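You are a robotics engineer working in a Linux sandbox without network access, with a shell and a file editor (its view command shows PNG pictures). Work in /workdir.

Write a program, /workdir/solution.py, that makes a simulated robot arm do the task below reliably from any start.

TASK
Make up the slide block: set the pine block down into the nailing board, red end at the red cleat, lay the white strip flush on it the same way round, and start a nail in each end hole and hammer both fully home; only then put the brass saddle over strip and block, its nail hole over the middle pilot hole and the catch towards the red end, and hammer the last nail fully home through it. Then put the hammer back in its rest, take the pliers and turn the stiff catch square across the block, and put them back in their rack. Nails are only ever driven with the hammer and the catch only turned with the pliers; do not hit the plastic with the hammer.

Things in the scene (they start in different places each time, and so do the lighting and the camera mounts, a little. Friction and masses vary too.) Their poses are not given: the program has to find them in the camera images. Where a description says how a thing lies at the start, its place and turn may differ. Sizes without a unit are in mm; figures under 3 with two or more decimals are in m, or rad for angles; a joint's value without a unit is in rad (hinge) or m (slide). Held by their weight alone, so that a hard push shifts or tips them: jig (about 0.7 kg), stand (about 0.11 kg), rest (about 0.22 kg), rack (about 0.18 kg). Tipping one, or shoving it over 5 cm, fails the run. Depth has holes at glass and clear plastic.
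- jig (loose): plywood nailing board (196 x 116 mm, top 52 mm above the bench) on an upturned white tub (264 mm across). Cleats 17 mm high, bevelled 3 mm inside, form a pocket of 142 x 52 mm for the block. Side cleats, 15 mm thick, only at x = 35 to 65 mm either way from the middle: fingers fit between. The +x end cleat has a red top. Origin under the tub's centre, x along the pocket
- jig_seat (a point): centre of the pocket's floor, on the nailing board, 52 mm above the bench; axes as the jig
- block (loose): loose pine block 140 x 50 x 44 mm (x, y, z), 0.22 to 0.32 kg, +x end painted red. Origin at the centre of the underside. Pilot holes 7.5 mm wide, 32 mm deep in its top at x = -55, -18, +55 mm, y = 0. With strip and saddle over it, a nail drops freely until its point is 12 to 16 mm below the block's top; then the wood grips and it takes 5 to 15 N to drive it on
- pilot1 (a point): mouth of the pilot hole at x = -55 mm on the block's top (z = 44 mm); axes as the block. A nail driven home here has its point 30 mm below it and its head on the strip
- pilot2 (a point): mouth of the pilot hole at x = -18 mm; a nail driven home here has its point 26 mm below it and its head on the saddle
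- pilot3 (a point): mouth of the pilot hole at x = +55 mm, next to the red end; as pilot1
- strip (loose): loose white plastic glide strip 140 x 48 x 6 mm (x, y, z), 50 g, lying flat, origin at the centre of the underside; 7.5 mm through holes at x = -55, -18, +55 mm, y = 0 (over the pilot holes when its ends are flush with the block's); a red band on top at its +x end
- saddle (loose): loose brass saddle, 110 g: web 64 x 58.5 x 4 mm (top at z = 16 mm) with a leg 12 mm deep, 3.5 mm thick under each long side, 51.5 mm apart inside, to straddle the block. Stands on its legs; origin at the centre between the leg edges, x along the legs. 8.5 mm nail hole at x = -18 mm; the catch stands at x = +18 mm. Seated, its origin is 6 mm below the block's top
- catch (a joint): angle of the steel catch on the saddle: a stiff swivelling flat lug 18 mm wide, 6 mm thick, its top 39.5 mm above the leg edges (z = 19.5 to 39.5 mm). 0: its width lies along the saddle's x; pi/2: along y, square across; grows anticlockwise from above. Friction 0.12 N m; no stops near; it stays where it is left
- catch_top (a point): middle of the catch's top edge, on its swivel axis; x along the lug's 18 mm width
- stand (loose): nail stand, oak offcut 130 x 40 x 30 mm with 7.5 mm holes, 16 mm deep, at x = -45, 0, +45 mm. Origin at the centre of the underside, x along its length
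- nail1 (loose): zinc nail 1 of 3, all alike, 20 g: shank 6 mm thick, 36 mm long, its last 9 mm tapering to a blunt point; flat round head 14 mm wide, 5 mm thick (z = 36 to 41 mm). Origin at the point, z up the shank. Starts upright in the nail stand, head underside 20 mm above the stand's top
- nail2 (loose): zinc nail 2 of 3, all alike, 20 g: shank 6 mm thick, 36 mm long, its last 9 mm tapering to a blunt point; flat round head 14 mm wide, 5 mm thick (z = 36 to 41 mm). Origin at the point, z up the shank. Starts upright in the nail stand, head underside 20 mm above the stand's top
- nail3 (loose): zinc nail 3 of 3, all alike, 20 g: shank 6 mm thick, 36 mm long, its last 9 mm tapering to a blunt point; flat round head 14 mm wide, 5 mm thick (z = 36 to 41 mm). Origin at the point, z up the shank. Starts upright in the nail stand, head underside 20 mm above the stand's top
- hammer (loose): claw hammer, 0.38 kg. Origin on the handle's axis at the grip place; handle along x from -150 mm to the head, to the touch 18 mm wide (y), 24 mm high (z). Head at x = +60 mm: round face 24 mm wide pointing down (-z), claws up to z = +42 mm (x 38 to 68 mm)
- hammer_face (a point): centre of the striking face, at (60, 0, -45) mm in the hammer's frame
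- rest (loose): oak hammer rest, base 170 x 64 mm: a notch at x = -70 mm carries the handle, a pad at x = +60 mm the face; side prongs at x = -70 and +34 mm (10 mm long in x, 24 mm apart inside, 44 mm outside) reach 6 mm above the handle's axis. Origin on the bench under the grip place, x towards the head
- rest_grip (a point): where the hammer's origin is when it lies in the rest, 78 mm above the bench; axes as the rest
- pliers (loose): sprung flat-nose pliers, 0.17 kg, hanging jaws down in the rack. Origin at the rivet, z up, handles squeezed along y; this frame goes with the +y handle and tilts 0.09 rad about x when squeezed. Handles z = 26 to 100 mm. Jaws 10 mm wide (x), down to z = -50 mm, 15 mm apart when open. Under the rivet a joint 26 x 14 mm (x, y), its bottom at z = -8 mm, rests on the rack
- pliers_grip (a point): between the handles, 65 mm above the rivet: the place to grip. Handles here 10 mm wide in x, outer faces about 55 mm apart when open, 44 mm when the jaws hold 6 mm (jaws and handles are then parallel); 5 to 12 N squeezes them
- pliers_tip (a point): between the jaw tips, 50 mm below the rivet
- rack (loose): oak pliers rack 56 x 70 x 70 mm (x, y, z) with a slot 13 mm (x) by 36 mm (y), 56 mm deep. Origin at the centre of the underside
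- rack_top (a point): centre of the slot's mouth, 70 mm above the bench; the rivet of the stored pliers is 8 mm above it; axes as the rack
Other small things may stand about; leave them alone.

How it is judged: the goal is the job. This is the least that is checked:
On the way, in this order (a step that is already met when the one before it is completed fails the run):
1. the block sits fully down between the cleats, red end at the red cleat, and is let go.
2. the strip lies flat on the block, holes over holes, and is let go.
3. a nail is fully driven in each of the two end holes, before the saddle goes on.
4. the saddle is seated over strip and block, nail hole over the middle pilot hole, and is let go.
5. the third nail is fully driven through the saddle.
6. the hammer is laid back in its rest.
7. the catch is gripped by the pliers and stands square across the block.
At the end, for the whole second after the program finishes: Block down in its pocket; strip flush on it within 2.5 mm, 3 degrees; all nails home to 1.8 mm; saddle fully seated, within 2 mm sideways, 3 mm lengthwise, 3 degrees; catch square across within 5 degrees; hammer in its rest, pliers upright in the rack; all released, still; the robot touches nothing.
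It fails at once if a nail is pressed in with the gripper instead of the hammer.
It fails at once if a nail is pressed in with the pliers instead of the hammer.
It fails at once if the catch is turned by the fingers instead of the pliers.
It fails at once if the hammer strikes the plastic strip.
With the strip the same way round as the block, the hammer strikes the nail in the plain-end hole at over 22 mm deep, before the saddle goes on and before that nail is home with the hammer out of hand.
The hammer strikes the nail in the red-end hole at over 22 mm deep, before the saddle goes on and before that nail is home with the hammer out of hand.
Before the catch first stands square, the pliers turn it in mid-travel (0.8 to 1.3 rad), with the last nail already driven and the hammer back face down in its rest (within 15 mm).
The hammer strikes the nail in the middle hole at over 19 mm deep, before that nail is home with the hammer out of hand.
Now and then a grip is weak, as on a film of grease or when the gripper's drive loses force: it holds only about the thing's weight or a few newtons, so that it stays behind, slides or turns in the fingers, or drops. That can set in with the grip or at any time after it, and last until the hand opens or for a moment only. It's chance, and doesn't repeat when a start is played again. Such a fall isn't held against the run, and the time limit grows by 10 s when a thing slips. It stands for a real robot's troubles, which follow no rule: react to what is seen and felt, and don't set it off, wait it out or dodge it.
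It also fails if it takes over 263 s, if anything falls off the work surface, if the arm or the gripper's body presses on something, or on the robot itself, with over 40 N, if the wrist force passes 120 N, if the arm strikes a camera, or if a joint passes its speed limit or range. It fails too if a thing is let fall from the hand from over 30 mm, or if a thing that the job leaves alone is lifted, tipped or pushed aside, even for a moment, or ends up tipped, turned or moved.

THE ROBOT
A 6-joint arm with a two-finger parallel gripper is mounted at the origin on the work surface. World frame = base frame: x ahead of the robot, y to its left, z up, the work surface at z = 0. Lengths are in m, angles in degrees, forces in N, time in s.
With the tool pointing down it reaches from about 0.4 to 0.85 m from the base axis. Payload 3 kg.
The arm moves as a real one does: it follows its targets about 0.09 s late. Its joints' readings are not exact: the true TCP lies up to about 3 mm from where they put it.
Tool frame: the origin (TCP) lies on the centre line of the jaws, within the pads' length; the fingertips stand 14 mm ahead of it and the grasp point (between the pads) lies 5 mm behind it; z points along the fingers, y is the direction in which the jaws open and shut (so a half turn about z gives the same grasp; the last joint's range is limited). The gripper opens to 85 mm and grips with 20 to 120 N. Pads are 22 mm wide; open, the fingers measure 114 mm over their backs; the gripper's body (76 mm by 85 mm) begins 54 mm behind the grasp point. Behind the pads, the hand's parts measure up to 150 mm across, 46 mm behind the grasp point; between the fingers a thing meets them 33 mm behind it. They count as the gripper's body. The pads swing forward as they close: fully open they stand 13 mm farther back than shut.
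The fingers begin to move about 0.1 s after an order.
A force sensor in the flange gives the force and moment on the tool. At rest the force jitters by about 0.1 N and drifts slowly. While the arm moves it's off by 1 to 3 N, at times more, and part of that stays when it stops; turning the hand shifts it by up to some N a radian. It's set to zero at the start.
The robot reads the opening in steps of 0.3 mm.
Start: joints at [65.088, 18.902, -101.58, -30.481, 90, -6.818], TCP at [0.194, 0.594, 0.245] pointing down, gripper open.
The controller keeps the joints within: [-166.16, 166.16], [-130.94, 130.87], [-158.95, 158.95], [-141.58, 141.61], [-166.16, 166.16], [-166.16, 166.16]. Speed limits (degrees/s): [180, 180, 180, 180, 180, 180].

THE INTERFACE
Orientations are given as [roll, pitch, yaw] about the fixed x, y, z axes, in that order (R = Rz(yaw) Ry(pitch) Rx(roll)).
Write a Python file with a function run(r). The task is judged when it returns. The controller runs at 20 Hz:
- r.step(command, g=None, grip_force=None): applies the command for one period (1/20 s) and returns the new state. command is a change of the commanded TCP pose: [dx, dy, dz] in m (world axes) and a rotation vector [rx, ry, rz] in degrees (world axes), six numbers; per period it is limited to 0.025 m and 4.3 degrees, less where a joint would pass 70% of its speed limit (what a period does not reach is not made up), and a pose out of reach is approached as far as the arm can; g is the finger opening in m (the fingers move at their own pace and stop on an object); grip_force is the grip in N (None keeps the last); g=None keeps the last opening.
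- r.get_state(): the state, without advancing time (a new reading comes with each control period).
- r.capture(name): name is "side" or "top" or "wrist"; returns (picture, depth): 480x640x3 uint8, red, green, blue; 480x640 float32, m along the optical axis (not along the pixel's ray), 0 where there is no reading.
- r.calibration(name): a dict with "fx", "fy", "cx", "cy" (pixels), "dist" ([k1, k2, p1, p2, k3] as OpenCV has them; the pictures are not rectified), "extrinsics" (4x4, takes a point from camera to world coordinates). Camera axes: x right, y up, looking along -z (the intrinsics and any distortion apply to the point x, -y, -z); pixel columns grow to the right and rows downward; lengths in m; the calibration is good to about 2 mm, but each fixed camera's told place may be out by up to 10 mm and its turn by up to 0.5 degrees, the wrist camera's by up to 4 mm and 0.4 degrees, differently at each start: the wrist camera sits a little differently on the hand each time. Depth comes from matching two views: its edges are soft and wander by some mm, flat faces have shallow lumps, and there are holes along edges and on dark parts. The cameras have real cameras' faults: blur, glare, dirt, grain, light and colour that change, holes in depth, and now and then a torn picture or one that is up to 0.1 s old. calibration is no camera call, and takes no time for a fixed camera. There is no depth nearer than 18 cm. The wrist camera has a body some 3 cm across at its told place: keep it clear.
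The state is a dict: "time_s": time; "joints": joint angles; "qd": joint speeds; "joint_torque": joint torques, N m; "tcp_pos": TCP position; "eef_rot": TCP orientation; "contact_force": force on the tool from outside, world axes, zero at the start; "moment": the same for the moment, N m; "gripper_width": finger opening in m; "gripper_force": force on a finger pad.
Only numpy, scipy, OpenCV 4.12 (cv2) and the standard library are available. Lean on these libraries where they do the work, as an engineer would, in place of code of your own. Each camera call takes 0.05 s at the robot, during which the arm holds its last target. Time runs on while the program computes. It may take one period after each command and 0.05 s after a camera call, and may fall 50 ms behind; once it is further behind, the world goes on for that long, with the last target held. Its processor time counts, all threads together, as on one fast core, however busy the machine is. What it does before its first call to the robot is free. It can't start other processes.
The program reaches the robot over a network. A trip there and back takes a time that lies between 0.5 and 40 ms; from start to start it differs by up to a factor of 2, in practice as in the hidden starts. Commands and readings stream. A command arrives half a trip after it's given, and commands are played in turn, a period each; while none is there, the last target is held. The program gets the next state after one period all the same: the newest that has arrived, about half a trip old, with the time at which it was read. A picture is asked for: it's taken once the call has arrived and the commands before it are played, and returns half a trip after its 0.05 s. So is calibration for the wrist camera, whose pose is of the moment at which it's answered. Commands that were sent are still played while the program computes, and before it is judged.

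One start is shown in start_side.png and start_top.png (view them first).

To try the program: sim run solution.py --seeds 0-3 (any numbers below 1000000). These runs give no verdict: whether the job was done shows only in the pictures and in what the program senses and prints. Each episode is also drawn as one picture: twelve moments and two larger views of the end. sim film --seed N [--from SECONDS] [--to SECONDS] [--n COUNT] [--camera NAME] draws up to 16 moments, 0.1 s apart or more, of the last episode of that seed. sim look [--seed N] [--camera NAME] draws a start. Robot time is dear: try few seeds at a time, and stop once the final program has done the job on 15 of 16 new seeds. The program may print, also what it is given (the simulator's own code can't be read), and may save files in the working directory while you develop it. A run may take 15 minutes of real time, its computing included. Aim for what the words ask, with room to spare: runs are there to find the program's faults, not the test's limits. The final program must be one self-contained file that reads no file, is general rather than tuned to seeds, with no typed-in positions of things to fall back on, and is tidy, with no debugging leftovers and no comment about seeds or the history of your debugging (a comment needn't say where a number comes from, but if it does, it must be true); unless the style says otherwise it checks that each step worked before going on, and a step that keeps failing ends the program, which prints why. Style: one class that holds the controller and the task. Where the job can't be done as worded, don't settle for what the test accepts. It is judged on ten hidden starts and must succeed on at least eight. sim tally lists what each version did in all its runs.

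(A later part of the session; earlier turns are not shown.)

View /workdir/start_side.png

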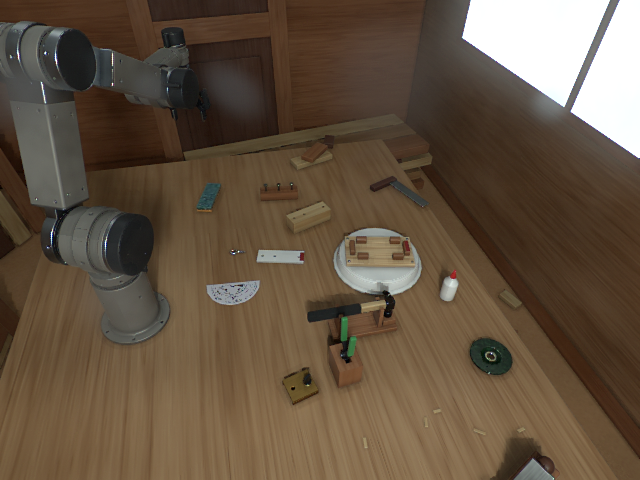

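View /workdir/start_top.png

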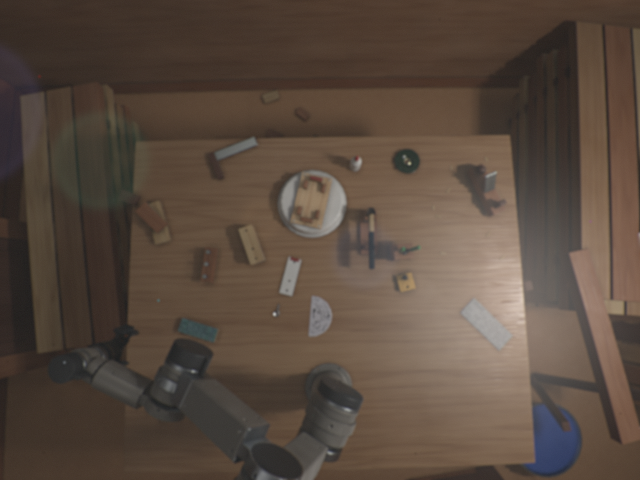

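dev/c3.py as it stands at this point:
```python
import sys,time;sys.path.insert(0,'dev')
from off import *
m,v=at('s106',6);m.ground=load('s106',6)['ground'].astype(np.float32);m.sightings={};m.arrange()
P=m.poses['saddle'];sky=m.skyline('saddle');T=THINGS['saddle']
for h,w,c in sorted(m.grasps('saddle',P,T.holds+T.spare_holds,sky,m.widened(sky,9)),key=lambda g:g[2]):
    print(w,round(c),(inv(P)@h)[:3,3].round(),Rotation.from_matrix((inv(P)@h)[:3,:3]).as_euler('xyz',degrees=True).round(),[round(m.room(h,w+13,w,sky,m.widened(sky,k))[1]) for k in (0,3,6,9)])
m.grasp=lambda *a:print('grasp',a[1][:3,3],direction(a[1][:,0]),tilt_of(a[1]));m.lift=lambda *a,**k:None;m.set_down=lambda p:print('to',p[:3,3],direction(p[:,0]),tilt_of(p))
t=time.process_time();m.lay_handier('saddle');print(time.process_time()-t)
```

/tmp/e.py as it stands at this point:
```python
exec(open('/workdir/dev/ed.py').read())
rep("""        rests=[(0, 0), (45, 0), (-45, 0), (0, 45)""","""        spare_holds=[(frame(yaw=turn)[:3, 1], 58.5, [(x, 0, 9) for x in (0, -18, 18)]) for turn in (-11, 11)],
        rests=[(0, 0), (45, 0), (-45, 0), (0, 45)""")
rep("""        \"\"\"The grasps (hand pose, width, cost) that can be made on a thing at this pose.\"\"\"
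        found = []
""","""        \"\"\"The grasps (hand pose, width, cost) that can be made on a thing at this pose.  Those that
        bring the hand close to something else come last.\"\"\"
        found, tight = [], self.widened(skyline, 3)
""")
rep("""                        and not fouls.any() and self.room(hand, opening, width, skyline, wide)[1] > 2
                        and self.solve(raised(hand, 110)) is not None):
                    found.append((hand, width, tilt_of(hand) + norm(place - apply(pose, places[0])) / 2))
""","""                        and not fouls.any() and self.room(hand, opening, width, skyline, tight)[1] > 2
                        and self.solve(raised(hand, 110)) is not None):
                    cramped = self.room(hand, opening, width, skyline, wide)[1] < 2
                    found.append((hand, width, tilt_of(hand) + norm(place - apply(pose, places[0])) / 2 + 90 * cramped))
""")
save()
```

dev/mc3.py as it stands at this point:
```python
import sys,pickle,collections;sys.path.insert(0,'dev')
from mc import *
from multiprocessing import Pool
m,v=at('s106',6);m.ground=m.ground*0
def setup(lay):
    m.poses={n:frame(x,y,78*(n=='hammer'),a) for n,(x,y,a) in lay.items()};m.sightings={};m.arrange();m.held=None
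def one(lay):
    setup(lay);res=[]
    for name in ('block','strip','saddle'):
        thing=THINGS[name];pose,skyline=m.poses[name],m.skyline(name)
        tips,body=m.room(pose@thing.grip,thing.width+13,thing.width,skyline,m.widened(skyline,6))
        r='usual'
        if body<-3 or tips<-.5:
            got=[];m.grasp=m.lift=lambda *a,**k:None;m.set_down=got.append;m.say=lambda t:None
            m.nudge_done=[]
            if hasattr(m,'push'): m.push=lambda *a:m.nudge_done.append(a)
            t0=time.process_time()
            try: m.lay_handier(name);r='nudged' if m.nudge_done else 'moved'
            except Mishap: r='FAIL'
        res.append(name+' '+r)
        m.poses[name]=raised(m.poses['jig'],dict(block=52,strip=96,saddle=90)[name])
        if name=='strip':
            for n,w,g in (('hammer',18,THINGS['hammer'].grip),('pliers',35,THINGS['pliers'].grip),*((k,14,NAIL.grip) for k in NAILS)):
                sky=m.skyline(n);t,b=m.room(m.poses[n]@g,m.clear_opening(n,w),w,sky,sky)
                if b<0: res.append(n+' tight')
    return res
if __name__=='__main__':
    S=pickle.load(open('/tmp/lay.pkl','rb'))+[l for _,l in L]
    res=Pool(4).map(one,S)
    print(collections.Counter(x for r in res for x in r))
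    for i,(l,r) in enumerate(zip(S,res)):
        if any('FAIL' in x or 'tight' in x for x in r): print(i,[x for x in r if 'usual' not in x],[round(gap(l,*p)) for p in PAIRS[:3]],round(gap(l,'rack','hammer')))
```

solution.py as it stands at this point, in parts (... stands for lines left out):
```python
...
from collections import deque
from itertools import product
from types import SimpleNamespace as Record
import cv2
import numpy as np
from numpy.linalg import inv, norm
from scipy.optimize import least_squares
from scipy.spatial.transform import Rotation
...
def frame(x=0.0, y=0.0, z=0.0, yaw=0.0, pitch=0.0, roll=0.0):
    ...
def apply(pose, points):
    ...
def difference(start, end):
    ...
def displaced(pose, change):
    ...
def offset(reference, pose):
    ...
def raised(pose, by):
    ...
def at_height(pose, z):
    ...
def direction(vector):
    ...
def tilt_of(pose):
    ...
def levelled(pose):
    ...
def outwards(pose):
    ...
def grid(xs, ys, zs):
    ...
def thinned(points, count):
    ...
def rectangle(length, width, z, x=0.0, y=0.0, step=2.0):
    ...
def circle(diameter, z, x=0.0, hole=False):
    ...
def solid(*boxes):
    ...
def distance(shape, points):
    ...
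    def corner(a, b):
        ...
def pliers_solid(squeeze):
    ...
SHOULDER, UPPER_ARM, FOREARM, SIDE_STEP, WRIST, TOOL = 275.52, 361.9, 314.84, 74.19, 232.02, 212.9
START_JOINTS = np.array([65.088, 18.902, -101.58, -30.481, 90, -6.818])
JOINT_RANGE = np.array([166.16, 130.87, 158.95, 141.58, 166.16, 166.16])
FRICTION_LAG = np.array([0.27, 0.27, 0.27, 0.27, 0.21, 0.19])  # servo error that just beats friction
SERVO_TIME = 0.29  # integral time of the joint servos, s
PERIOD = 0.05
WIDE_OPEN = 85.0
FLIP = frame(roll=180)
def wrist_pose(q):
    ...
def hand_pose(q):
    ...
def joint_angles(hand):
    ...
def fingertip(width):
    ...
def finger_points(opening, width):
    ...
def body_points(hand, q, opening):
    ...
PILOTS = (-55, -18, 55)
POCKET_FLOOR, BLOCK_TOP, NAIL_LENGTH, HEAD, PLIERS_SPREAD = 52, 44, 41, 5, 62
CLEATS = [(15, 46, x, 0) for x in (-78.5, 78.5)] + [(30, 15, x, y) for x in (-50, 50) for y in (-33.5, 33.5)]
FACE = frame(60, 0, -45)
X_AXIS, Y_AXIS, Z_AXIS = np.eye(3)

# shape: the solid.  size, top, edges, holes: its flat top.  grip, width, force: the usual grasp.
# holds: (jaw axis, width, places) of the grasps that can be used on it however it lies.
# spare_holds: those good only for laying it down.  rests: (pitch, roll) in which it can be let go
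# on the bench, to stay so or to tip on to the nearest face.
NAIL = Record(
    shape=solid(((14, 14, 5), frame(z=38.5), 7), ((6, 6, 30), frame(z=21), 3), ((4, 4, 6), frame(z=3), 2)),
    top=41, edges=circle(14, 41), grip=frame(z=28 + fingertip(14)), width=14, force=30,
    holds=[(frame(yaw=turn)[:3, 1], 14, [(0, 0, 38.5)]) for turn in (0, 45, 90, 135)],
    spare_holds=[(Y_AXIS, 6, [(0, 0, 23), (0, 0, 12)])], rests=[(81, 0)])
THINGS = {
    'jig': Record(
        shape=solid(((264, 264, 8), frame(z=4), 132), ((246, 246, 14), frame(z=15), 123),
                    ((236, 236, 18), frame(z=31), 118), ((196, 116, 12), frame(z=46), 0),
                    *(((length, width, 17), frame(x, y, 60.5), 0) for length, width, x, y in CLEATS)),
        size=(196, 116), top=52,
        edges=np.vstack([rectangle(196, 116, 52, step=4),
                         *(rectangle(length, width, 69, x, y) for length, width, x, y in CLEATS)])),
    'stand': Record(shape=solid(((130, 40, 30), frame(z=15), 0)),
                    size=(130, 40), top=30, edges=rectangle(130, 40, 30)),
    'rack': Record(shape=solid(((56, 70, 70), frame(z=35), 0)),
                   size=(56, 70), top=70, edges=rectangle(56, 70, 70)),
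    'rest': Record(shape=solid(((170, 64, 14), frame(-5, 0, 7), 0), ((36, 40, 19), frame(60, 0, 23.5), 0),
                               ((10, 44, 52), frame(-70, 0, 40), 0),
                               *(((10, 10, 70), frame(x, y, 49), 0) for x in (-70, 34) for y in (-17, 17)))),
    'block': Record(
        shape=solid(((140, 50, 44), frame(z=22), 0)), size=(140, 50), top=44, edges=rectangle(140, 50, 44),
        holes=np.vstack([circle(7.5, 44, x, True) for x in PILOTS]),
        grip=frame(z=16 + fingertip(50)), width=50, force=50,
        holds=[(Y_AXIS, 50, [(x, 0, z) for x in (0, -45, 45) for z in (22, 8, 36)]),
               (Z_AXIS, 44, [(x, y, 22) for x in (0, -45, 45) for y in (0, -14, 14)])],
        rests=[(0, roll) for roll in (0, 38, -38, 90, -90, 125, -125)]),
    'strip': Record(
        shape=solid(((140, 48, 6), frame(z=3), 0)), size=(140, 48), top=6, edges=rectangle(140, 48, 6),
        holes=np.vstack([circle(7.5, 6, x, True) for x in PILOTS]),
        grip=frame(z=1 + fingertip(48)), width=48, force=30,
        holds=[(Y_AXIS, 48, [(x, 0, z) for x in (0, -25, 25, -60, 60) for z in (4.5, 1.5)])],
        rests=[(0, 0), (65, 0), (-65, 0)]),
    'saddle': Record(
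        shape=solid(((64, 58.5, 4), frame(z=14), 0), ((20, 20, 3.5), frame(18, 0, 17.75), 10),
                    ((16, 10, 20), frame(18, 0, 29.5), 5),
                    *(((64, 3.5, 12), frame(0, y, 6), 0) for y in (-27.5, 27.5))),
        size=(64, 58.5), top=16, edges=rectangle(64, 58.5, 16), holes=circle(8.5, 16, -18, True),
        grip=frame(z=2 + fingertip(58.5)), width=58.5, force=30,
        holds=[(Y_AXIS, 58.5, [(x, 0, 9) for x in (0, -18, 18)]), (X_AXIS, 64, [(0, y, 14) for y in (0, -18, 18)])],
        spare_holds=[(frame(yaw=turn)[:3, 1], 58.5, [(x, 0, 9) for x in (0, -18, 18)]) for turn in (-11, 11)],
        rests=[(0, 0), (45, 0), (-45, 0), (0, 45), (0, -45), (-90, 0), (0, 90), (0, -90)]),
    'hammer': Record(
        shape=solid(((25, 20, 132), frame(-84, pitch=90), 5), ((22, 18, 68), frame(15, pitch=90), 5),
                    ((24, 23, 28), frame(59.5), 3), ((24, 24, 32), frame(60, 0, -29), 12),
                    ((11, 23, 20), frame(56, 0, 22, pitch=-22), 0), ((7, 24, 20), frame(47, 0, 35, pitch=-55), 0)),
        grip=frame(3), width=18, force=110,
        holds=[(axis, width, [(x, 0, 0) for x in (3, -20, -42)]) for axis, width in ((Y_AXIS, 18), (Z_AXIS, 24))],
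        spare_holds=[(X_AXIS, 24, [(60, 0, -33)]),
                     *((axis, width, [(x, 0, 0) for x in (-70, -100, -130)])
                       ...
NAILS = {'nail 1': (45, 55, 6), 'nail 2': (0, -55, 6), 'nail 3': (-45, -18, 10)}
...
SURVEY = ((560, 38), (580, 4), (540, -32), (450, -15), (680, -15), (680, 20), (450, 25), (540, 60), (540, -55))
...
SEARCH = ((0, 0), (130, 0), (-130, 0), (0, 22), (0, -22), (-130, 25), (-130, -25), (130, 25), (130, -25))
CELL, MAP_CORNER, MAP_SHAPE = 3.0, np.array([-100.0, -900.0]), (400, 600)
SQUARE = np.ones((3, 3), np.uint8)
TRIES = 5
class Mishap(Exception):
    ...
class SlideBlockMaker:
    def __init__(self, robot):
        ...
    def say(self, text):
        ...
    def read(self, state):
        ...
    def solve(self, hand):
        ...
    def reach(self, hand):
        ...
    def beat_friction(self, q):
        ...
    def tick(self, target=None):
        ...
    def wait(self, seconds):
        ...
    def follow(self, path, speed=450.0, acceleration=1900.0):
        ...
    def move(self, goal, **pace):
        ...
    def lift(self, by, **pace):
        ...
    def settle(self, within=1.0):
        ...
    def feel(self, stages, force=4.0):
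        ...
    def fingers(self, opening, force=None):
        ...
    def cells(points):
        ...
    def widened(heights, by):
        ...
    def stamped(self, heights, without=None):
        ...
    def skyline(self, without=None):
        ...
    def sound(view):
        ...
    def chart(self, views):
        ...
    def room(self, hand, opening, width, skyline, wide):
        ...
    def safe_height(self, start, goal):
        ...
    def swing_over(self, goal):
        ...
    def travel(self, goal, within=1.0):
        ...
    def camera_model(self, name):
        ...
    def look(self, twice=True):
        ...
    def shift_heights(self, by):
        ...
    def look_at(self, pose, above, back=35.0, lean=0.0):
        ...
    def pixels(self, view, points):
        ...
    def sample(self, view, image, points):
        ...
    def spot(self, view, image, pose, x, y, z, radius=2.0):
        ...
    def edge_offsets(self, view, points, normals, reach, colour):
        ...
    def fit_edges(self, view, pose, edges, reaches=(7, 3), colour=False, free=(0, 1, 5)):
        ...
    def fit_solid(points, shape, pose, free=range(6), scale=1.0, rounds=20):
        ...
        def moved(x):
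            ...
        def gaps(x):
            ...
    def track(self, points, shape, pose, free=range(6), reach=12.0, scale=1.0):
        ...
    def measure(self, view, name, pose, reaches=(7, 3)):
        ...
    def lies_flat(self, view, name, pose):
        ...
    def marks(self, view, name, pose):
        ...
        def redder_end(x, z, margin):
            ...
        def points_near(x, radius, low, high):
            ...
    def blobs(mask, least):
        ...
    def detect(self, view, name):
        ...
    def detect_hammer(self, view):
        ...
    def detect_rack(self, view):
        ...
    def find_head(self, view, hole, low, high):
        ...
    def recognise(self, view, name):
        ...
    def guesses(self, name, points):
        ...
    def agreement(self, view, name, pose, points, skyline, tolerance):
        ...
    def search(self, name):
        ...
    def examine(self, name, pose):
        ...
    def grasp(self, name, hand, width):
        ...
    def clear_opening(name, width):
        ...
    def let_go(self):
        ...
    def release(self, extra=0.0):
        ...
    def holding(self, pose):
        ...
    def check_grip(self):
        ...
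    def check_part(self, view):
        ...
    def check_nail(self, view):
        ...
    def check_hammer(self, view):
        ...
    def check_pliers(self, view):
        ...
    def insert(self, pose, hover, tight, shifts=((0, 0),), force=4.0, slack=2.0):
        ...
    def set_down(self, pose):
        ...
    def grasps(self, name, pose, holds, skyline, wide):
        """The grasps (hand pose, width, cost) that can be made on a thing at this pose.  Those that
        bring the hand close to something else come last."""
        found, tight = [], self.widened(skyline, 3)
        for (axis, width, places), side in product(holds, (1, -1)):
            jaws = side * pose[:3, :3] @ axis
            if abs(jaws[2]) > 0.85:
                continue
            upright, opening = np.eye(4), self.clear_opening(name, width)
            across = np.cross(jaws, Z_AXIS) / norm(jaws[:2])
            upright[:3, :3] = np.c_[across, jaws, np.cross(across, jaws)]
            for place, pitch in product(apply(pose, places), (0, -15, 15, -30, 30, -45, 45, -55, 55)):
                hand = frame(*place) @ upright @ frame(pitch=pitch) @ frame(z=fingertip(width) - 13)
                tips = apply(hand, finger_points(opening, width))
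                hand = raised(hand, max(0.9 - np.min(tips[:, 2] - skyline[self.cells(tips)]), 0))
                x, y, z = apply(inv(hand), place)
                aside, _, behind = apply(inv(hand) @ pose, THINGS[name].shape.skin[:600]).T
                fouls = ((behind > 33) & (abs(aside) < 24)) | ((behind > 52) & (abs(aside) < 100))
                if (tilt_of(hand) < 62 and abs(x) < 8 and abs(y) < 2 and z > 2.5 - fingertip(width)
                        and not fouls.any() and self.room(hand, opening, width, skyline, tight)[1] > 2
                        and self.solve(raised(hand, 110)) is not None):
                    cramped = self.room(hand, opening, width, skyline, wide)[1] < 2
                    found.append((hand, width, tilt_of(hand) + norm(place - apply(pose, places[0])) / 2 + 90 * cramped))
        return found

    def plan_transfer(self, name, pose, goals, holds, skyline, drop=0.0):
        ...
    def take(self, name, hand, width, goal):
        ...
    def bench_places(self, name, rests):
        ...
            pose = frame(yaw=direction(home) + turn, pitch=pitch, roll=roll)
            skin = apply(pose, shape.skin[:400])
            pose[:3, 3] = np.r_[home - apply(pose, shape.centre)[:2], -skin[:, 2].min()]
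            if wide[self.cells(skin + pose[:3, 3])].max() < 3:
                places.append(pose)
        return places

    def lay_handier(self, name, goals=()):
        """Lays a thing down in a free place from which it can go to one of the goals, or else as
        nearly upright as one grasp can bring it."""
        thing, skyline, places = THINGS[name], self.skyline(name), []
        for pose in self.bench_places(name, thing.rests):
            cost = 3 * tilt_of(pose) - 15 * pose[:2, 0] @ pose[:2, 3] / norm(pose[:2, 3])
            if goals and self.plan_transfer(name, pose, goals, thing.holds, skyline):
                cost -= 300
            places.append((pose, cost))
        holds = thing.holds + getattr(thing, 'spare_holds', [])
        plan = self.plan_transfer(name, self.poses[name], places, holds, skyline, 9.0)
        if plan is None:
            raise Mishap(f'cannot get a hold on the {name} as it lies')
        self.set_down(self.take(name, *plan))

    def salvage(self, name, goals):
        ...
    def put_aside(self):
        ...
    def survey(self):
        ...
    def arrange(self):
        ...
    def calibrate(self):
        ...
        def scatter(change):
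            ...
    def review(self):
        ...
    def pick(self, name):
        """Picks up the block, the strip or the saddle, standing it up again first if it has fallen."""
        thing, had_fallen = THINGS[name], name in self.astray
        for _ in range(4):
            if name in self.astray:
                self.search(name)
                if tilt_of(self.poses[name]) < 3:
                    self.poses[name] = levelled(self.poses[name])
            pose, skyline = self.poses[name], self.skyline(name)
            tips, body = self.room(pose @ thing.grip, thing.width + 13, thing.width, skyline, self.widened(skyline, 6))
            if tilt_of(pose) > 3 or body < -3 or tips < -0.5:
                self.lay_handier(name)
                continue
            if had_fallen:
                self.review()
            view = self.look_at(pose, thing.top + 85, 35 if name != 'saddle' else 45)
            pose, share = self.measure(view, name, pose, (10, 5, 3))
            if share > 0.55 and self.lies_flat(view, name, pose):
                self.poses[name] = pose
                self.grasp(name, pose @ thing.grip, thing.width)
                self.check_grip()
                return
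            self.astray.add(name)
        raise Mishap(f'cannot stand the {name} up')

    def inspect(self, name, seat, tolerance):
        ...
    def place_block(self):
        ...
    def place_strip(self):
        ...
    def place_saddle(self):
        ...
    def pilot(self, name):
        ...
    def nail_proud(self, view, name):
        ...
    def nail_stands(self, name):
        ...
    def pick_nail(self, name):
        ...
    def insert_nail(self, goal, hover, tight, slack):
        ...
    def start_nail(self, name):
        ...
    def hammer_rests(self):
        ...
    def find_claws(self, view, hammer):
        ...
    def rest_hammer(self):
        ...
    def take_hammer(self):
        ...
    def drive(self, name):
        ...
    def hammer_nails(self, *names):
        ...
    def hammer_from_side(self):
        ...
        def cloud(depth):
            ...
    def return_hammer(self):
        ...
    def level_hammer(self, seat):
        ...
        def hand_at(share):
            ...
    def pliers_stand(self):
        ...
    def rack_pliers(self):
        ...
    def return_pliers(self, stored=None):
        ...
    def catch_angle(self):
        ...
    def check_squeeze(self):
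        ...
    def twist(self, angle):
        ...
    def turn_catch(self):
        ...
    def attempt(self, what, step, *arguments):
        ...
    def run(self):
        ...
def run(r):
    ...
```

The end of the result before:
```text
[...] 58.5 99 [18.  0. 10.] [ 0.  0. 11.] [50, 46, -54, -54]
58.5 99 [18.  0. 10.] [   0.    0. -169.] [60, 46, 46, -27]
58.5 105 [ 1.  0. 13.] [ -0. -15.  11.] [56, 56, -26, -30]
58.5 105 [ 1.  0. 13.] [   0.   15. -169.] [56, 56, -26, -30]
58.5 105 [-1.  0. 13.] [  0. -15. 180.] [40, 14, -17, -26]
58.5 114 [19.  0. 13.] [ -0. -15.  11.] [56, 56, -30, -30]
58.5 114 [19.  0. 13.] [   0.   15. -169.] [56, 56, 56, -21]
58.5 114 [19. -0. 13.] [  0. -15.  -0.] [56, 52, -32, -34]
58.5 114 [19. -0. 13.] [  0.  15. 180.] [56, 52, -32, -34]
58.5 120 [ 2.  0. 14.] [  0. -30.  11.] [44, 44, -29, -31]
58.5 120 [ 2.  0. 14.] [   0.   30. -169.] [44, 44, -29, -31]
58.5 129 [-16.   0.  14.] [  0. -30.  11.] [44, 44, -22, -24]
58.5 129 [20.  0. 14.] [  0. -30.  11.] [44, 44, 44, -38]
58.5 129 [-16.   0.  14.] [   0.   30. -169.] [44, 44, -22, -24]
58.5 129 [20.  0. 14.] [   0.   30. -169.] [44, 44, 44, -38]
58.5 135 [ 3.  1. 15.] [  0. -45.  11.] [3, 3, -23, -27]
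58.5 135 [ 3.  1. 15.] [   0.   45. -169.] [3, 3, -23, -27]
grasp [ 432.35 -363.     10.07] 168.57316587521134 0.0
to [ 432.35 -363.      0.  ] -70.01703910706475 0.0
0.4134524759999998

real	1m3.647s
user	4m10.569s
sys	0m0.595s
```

```bash
cd /workdir && cat > /tmp/e.py <<'EOF'
exec(open('/workdir/dev/ed.py').read())
rep("""        for (axis, width, places), side in product(holds, (1, -1)):
""","""        for (rank, (axis, width, places)), side in product(enumerate(holds), (1, -1)):
""")
rep("""                    cramped = self.room(hand, opening, width, skyline, wide)[1] < 2
                    found.append((hand, width, tilt_of(hand) + norm(place - apply(pose, places[0])) / 2 + 90 * cramped))
""","""                    cramped = self.room(hand, opening, width, skyline, wide)[1] < 2
                    off_centre = norm(place - apply(pose, places[0]))
                    found.append((hand, width, tilt_of(hand) + off_centre / 2 + 6 * rank + 40 * cramped))
""")
rep("""        \"\"\"The grasps (hand pose, width, cost) that can be made on a thing at this pose.  Those that
        bring the hand close to something else come last.\"\"\"
""","""        \"\"\"The grasps (hand pose, width, cost) that can be made on a thing at this pose.\"\"\"
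""")
rep("""# holds: (jaw axis, width, places) of the grasps that can be used on it however it lies.
""","""# holds: (jaw axis, width, places) of the grasps that can be used on it however it lies, best first.
""")
rep("""    def lay_handier(self, name, goals=()):
        \"\"\"Lays a thing down in a free place from which it can go to one of the goals, or else as
        nearly upright as one grasp can bring it.\"\"\"
""","""    def handy(self, name, pose, skyline):
        \"\"\"Whether a part at this pose is upright, with room around it for the usual grasp.\"\"\"
        if tilt_of(pose) > 3:
            return False
        thing = THINGS[name]
        tips, body = self.room(pose @ thing.grip, thing.width + 13, thing.width, skyline, self.widened(skyline, 6))
        return tips > -0.5 and body > -3

    def lay_handier(self, name, goals=()):
        \"\"\"Lays a thing down in a free place from which it can go to one of the goals, or without goals
        be grasped as usual; failing that, as nearly upright as one grasp can bring it.\"\"\"
""")
rep("""            if goals and self.plan_transfer(name, pose, goals, thing.holds, skyline):
""","""            if self.plan_transfer(name, pose, goals, thing.holds, skyline) if goals else self.handy(name, pose, skyline):
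""")
rep("""            pose, skyline = self.poses[name], self.skyline(name)
            tips, body = self.room(pose @ thing.grip, thing.width + 13, thing.width, skyline, self.widened(skyline, 6))
            if tilt_of(pose) > 3 or body < -3 or tips < -0.5:
""","""            pose = self.poses[name]
            if not self.handy(name, pose, self.skyline(name)):
""")
rep("""            cost = 3 * tilt_of(pose) - 15 * pose[:2, 0] @ pose[:2, 3] / norm(pose[:2, 3])
            if self.plan_transfer(name, pose, goals, thing.holds, skyline) if goals else self.handy(name, pose, skyline):
                cost -= 300
            places.append((pose, cost))
""","""            ready = (self.plan_transfer(name, pose, goals, thing.holds, skyline) is not None if goals else
                     self.handy(name, pose, skyline))
            outward = pose[:2, 0] @ pose[:2, 3] / norm(pose[:2, 3])
            places.append((pose, 3 * tilt_of(pose) - 15 * outward - 300 * ready))
""")
save()
EOF
python3 /tmp/e.py; awk 'length>120{print FILENAME": "FNR}' solution.py
python3 - <<'EOF'
s=open('/workdir/dev/mc3.py').read()
s=s.replace("m.grasp=m.lift=lambda *a,**k:None;","G=[];m.grasp=lambda *a:G.append(a);m.lift=lambda *a,**k:None;")
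s=s.replace("r='nudged' if m.nudge_done else 'moved'","g=inv(pose)@G[0][1];r='moved w%.0f yaw%.0f tilt%.0f x%.0f y%.0f %s %s'%(G[0][2],round(direction(g[:,0])),tilt_of(g),round(g[0,3]/9)*9,round(g[1,3]/9)*9,'ok' if m.handy(name,got[0],skyline) else 'NOTHANDY','same' if norm(got[0][:2,3]-pose[:2,3])<30 else 'far')")
s=s.replace("print(collections.Counter(x for r in res for x in r))","print(*collections.Counter(x for r in res for x in r).most_common(),sep='\\n')")
open('/workdir/dev/mc3.py','w').write(s)
EOF
python3 dev/mc3.py; python3 dev/c3.py | tail -3; grep -n "lay_handier\|tilted" data/all.txt | head -40
```

```text
('block usual', 427)
('strip usual', 427)
('saddle usual', 338)
('saddle moved w64 yaw-90 tilt0 x0 y0 ok far', 23)
('saddle moved w58 yaw180 tilt0 x0 y0 ok far', 15)
('saddle moved w58 yaw-180 tilt0 x0 y0 ok far', 9)
('saddle moved w58 yaw0 tilt0 x-18 y0 ok far', 6)
('saddle moved w58 yaw0 tilt15 x-18 y0 ok far', 4)
('saddle moved w64 yaw-90 tilt30 x0 y-18 ok far', 4)
('saddle moved w64 yaw90 tilt0 x0 y0 ok far', 4)
('saddle moved w64 yaw-90 tilt0 x0 y0 ok same', 3)
('saddle moved w64 yaw-90 tilt0 x0 y-18 ok far', 3)
('saddle moved w58 yaw0 tilt0 x18 y0 ok far', 2)
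('saddle moved w64 yaw-90 tilt15 x0 y-18 ok far', 2)
('saddle moved w58 yaw180 tilt0 x0 y0 ok same', 2)
('saddle moved w58 yaw-11 tilt15 x-18 y0 ok far', 2)
('saddle moved w58 yaw0 tilt30 x-18 y0 ok far', 1)
('saddle FAIL', 1)
('saddle moved w64 yaw-90 tilt0 x0 y18 ok far', 1)
('hammer tight', 1)
('saddle moved w64 yaw-90 tilt15 x0 y18 ok far', 1)
('saddle moved w58 yaw0 tilt15 x0 y0 ok far', 1)
('saddle moved w58 yaw0 tilt0 x-18 y0 ok same', 1)
('saddle moved w64 yaw90 tilt0 x0 y18 ok far', 1)
('saddle moved w58 yaw-169 tilt0 x18 y0 ok far', 1)
('saddle moved w58 yaw-11 tilt0 x-18 y0 ok far', 1)
('saddle moved w64 yaw-90 tilt15 x0 y0 ok far', 1)
14 ['saddle FAIL'] [43, 0, 275] 62
97 ['hammer tight'] [192, 193, 162] 25
grasp [ 432.35 -363.     10.07] 168.57316587521134 0.0
to [ 432.35 -363.      0.  ] -70.01703910706475 0.0
0.4555670839999997
362:     99.3 s: found the nail 3 at [494.  64.  90.], tilted 17 degrees
406:     32.1 s: found the strip at [679. 169.  -0.], tilted 0 degrees
409:     36.1 s: found the strip at [678. 168.  -0.], tilted 0 degrees
412:     40.3 s: found the strip at [679. 168.  -0.], tilted 0 degrees
415:     44.4 s: found the strip at [678. 169.  -0.], tilted 0 degrees
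494:    109.6 s: found the hammer at [ 553. -230.   78.], tilted 5 degrees
740:    100.8 s: found the saddle at [696.  -7.  90.], tilted 0 degrees
748:    112.9 s: found the saddle at [695.  -8.  90.], tilted 0 degrees
871:    126.9 s: found the pliers at [659. -65.  12.], tilted 94 degrees
874:    132.7 s: found the pliers at [659. -64.  12.], tilted 94 degrees
877:    139.2 s: found the pliers at [659. -64.  12.], tilted 94 degrees
880:    145.3 s: found the pliers at [659. -64.  12.], tilted 94 degrees
902:     35.2 s: found the strip at [508. 183.  -0.], tilted 0 degrees
971:    156.8 s: found the pliers at [ 525. -159.   65.], tilted 65 degrees
1014:     67.2 s: found the hammer at [ 446. -155.   50.], tilted 165 degrees
1017:     71.9 s: found the hammer at [ 444. -155.   50.], tilted 165 degrees
1020:     76.6 s: found the hammer at [ 445. -154.   50.], tilted 166 degrees
1023:     81.7 s: found the hammer at [ 446. -155.   50.], tilted 165 degrees
1039:     25.9 s: found the block at [619. 157.  25.], tilted 90 degrees
1042:     29.9 s: found the block at [620. 158.  25.], tilted 90 degrees
1045:     34.7 s: found the block at [619. 157.  25.], tilted 90 degrees
1048:     38.9 s: found the block at [615. 202.  25.], tilted 90 degrees
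1119:     76.9 s: found the hammer, tilted 85 degrees
1126:     98.8 s: found the hammer, tilted 31 degrees
1139:    121.3 s: found the saddle, tilted 0 degrees
1145:    134.0 s: found the saddle, tilted 0 degrees
1155:    146.4 s: found the saddle, tilted 7 degrees
1161:    159.4 s: found the saddle, tilted 0 degrees
1209:     25.0 s: found the block, tilted 0 degrees
1227:     51.9 s: found the nail 1, tilted 81 degrees
1264:    115.4 s: found the saddle, tilted 9 degrees
1271:    120.8 s: found the saddle, tilted 9 degrees
1278:    126.1 s: found the saddle, tilted 9 degrees
1285:    131.5 s: found the saddle, tilted 15 degrees
1320:     53.9 s: found the nail 2, tilted 20 degrees
1325:     59.0 s: found the nail 2, tilted 20 degrees
1330:     63.8 s: found the nail 2, tilted 20 degrees
1335:     68.8 s: found the nail 2, tilted 19 degrees
1394:     94.5 s: found the saddle, tilted 0 degrees
1708:     78.1 s: found the hammer, tilted 110 degrees
```

```bash
cd /workdir && cat > dev/mc4.py <<'EOF'
import sys;sys.path.insert(0,'dev')
from mc3 import *
for n,l in L:
    r=[x for x in one(l) if 'usual' not in x]
    if r:print(n,r)
EOF
python3 dev/mc4.py; grep -n "^seed\|saddle" data/all.txt | sed -n 1,400p | grep -B1 -A3 -i "lay\|regrasp\|take\|found the saddle" | head -80
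```

```text
s24 ['saddle moved w58 yaw0 tilt0 x-18 y0 ok far']
s25 ['saddle moved w64 yaw-90 tilt0 x0 y0 ok far']
s33 ['saddle moved w58 yaw180 tilt0 x0 y0 ok far']
s39 ['saddle moved w64 yaw90 tilt0 x0 y0 ok far']
s106 ['saddle moved w58 yaw180 tilt0 x0 y0 ok far']
738:     97.2 s: seating the saddle: the saddle does not sit right
740:    100.8 s: found the saddle at [696.  -7.  90.], tilted 0 degrees
741:    100.8 s:   room saddle 39.7 49.2
743:    105.2 s: the saddle has moved in the fingers
744:    107.8 s:   insert saddle (0, 0) short 1.8705665713343222 error [ 0.77 -0.39  2.27 -0.02 -0.2   0.01]
--
746:    109.4 s: seating the saddle: the saddle does not sit right
748:    112.9 s: found the saddle at [695.  -8.  90.], tilted 0 degrees
749:    112.9 s:   room saddle 39.7 49.2
751:    119.7 s:   insert saddle (0, 0) short None error [-0.19  0.14  0.17 -0.01  0.04 -0.02]
752:    121.4 s:   saddle placed [-0.33  0.07  0.    0.    0.   -0.24] share 0.94 flat True marks 545.00
--
1134:    115.3 s: seating the saddle: the saddle has slipped out of the fingers
1139:    121.3 s: found the saddle, tilted 0 degrees
1140:    121.3 s:   room saddle -68.7 -29.5
1145:    134.0 s: found the saddle, tilted 0 degrees
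1146:    134.0 s:   room saddle 1.8 61.0
1148:    141.8 s: INJECT saddle at [657. -77. 131.]
1150:    142.4 s: seating the saddle: the saddle has slipped out of the fingers
1155:    146.4 s: found the saddle, tilted 7 degrees
1156:    146.4 s:   room saddle 3.9 49.2
1161:    159.4 s: found the saddle, tilted 0 degrees
1162:    159.4 s:   room saddle 1.8 61.0
1165:    168.9 s:   insert saddle (0, 0) short None error [-0.15  0.05  0.38  0.    0.02  0.  ]
1166:    170.6 s:   saddle placed [ 0.02 -0.02  0.    0.    0.   -0.22] share 0.94 flat True marks 561.00
--
1259:    110.5 s: seating the saddle: the saddle has slipped out of the fingers
1264:    115.4 s: found the saddle, tilted 9 degrees
1265:    115.4 s:   room saddle -72.9 -91.2
1266:    115.4 s: seating the saddle: cannot get a hold on the saddle as it lies
1271:    120.8 s: found the saddle, tilted 9 degrees
1272:    120.8 s:   room saddle -73.1 -91.0
1273:    120.8 s: seating the saddle: cannot get a hold on the saddle as it lies
1278:    126.1 s: found the saddle, tilted 9 degrees
1279:    126.1 s:   room saddle -73.0 -90.7
1280:    126.1 s: seating the saddle: cannot get a hold on the saddle as it lies
1285:    131.5 s: found the saddle, tilted 15 degrees
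1286:    131.5 s:   room saddle -70.7 -125.7
1287:    131.5 s: seating the saddle: cannot get a hold on the saddle as it lies
1288:    131.5 s: giving up: seating the saddle has failed 5 times
--
1389:     78.0 s:   room saddle 2.0 -9.5
1394:     94.5 s: found the saddle, tilted 0 degrees
1395:     94.5 s:   room saddle 1.7 60.9
1398:    100.7 s:   insert saddle (0, 0) short None error [-0.09 -0.04  0.47 -0.01  0.02  0.  ]
1399:    102.5 s:   saddle placed [-0.32  0.16  0.    0.    0.   -0.17] share 0.96 flat True marks 552.00
--
2436:    103.6 s:   room saddle 2.0 -8.8
2441:    118.5 s: found the saddle, tilted 0 degrees
2442:    118.5 s:   room saddle 1.7 60.9
2444:    121.7 s: seating the saddle: the saddle has slipped out of the fingers
2449:    127.4 s: found the saddle, tilted 0 degrees
2450:    127.4 s:   room saddle 1.8 60.9
2453:    136.4 s:   insert saddle (0, 0) short None error [-0.06  0.    0.43  0.    0.01 -0.  ]
2454:    138.1 s:   saddle placed [-0.58  0.07  0.    0.    0.   -0.26] share 0.99 flat True marks 560.00
```

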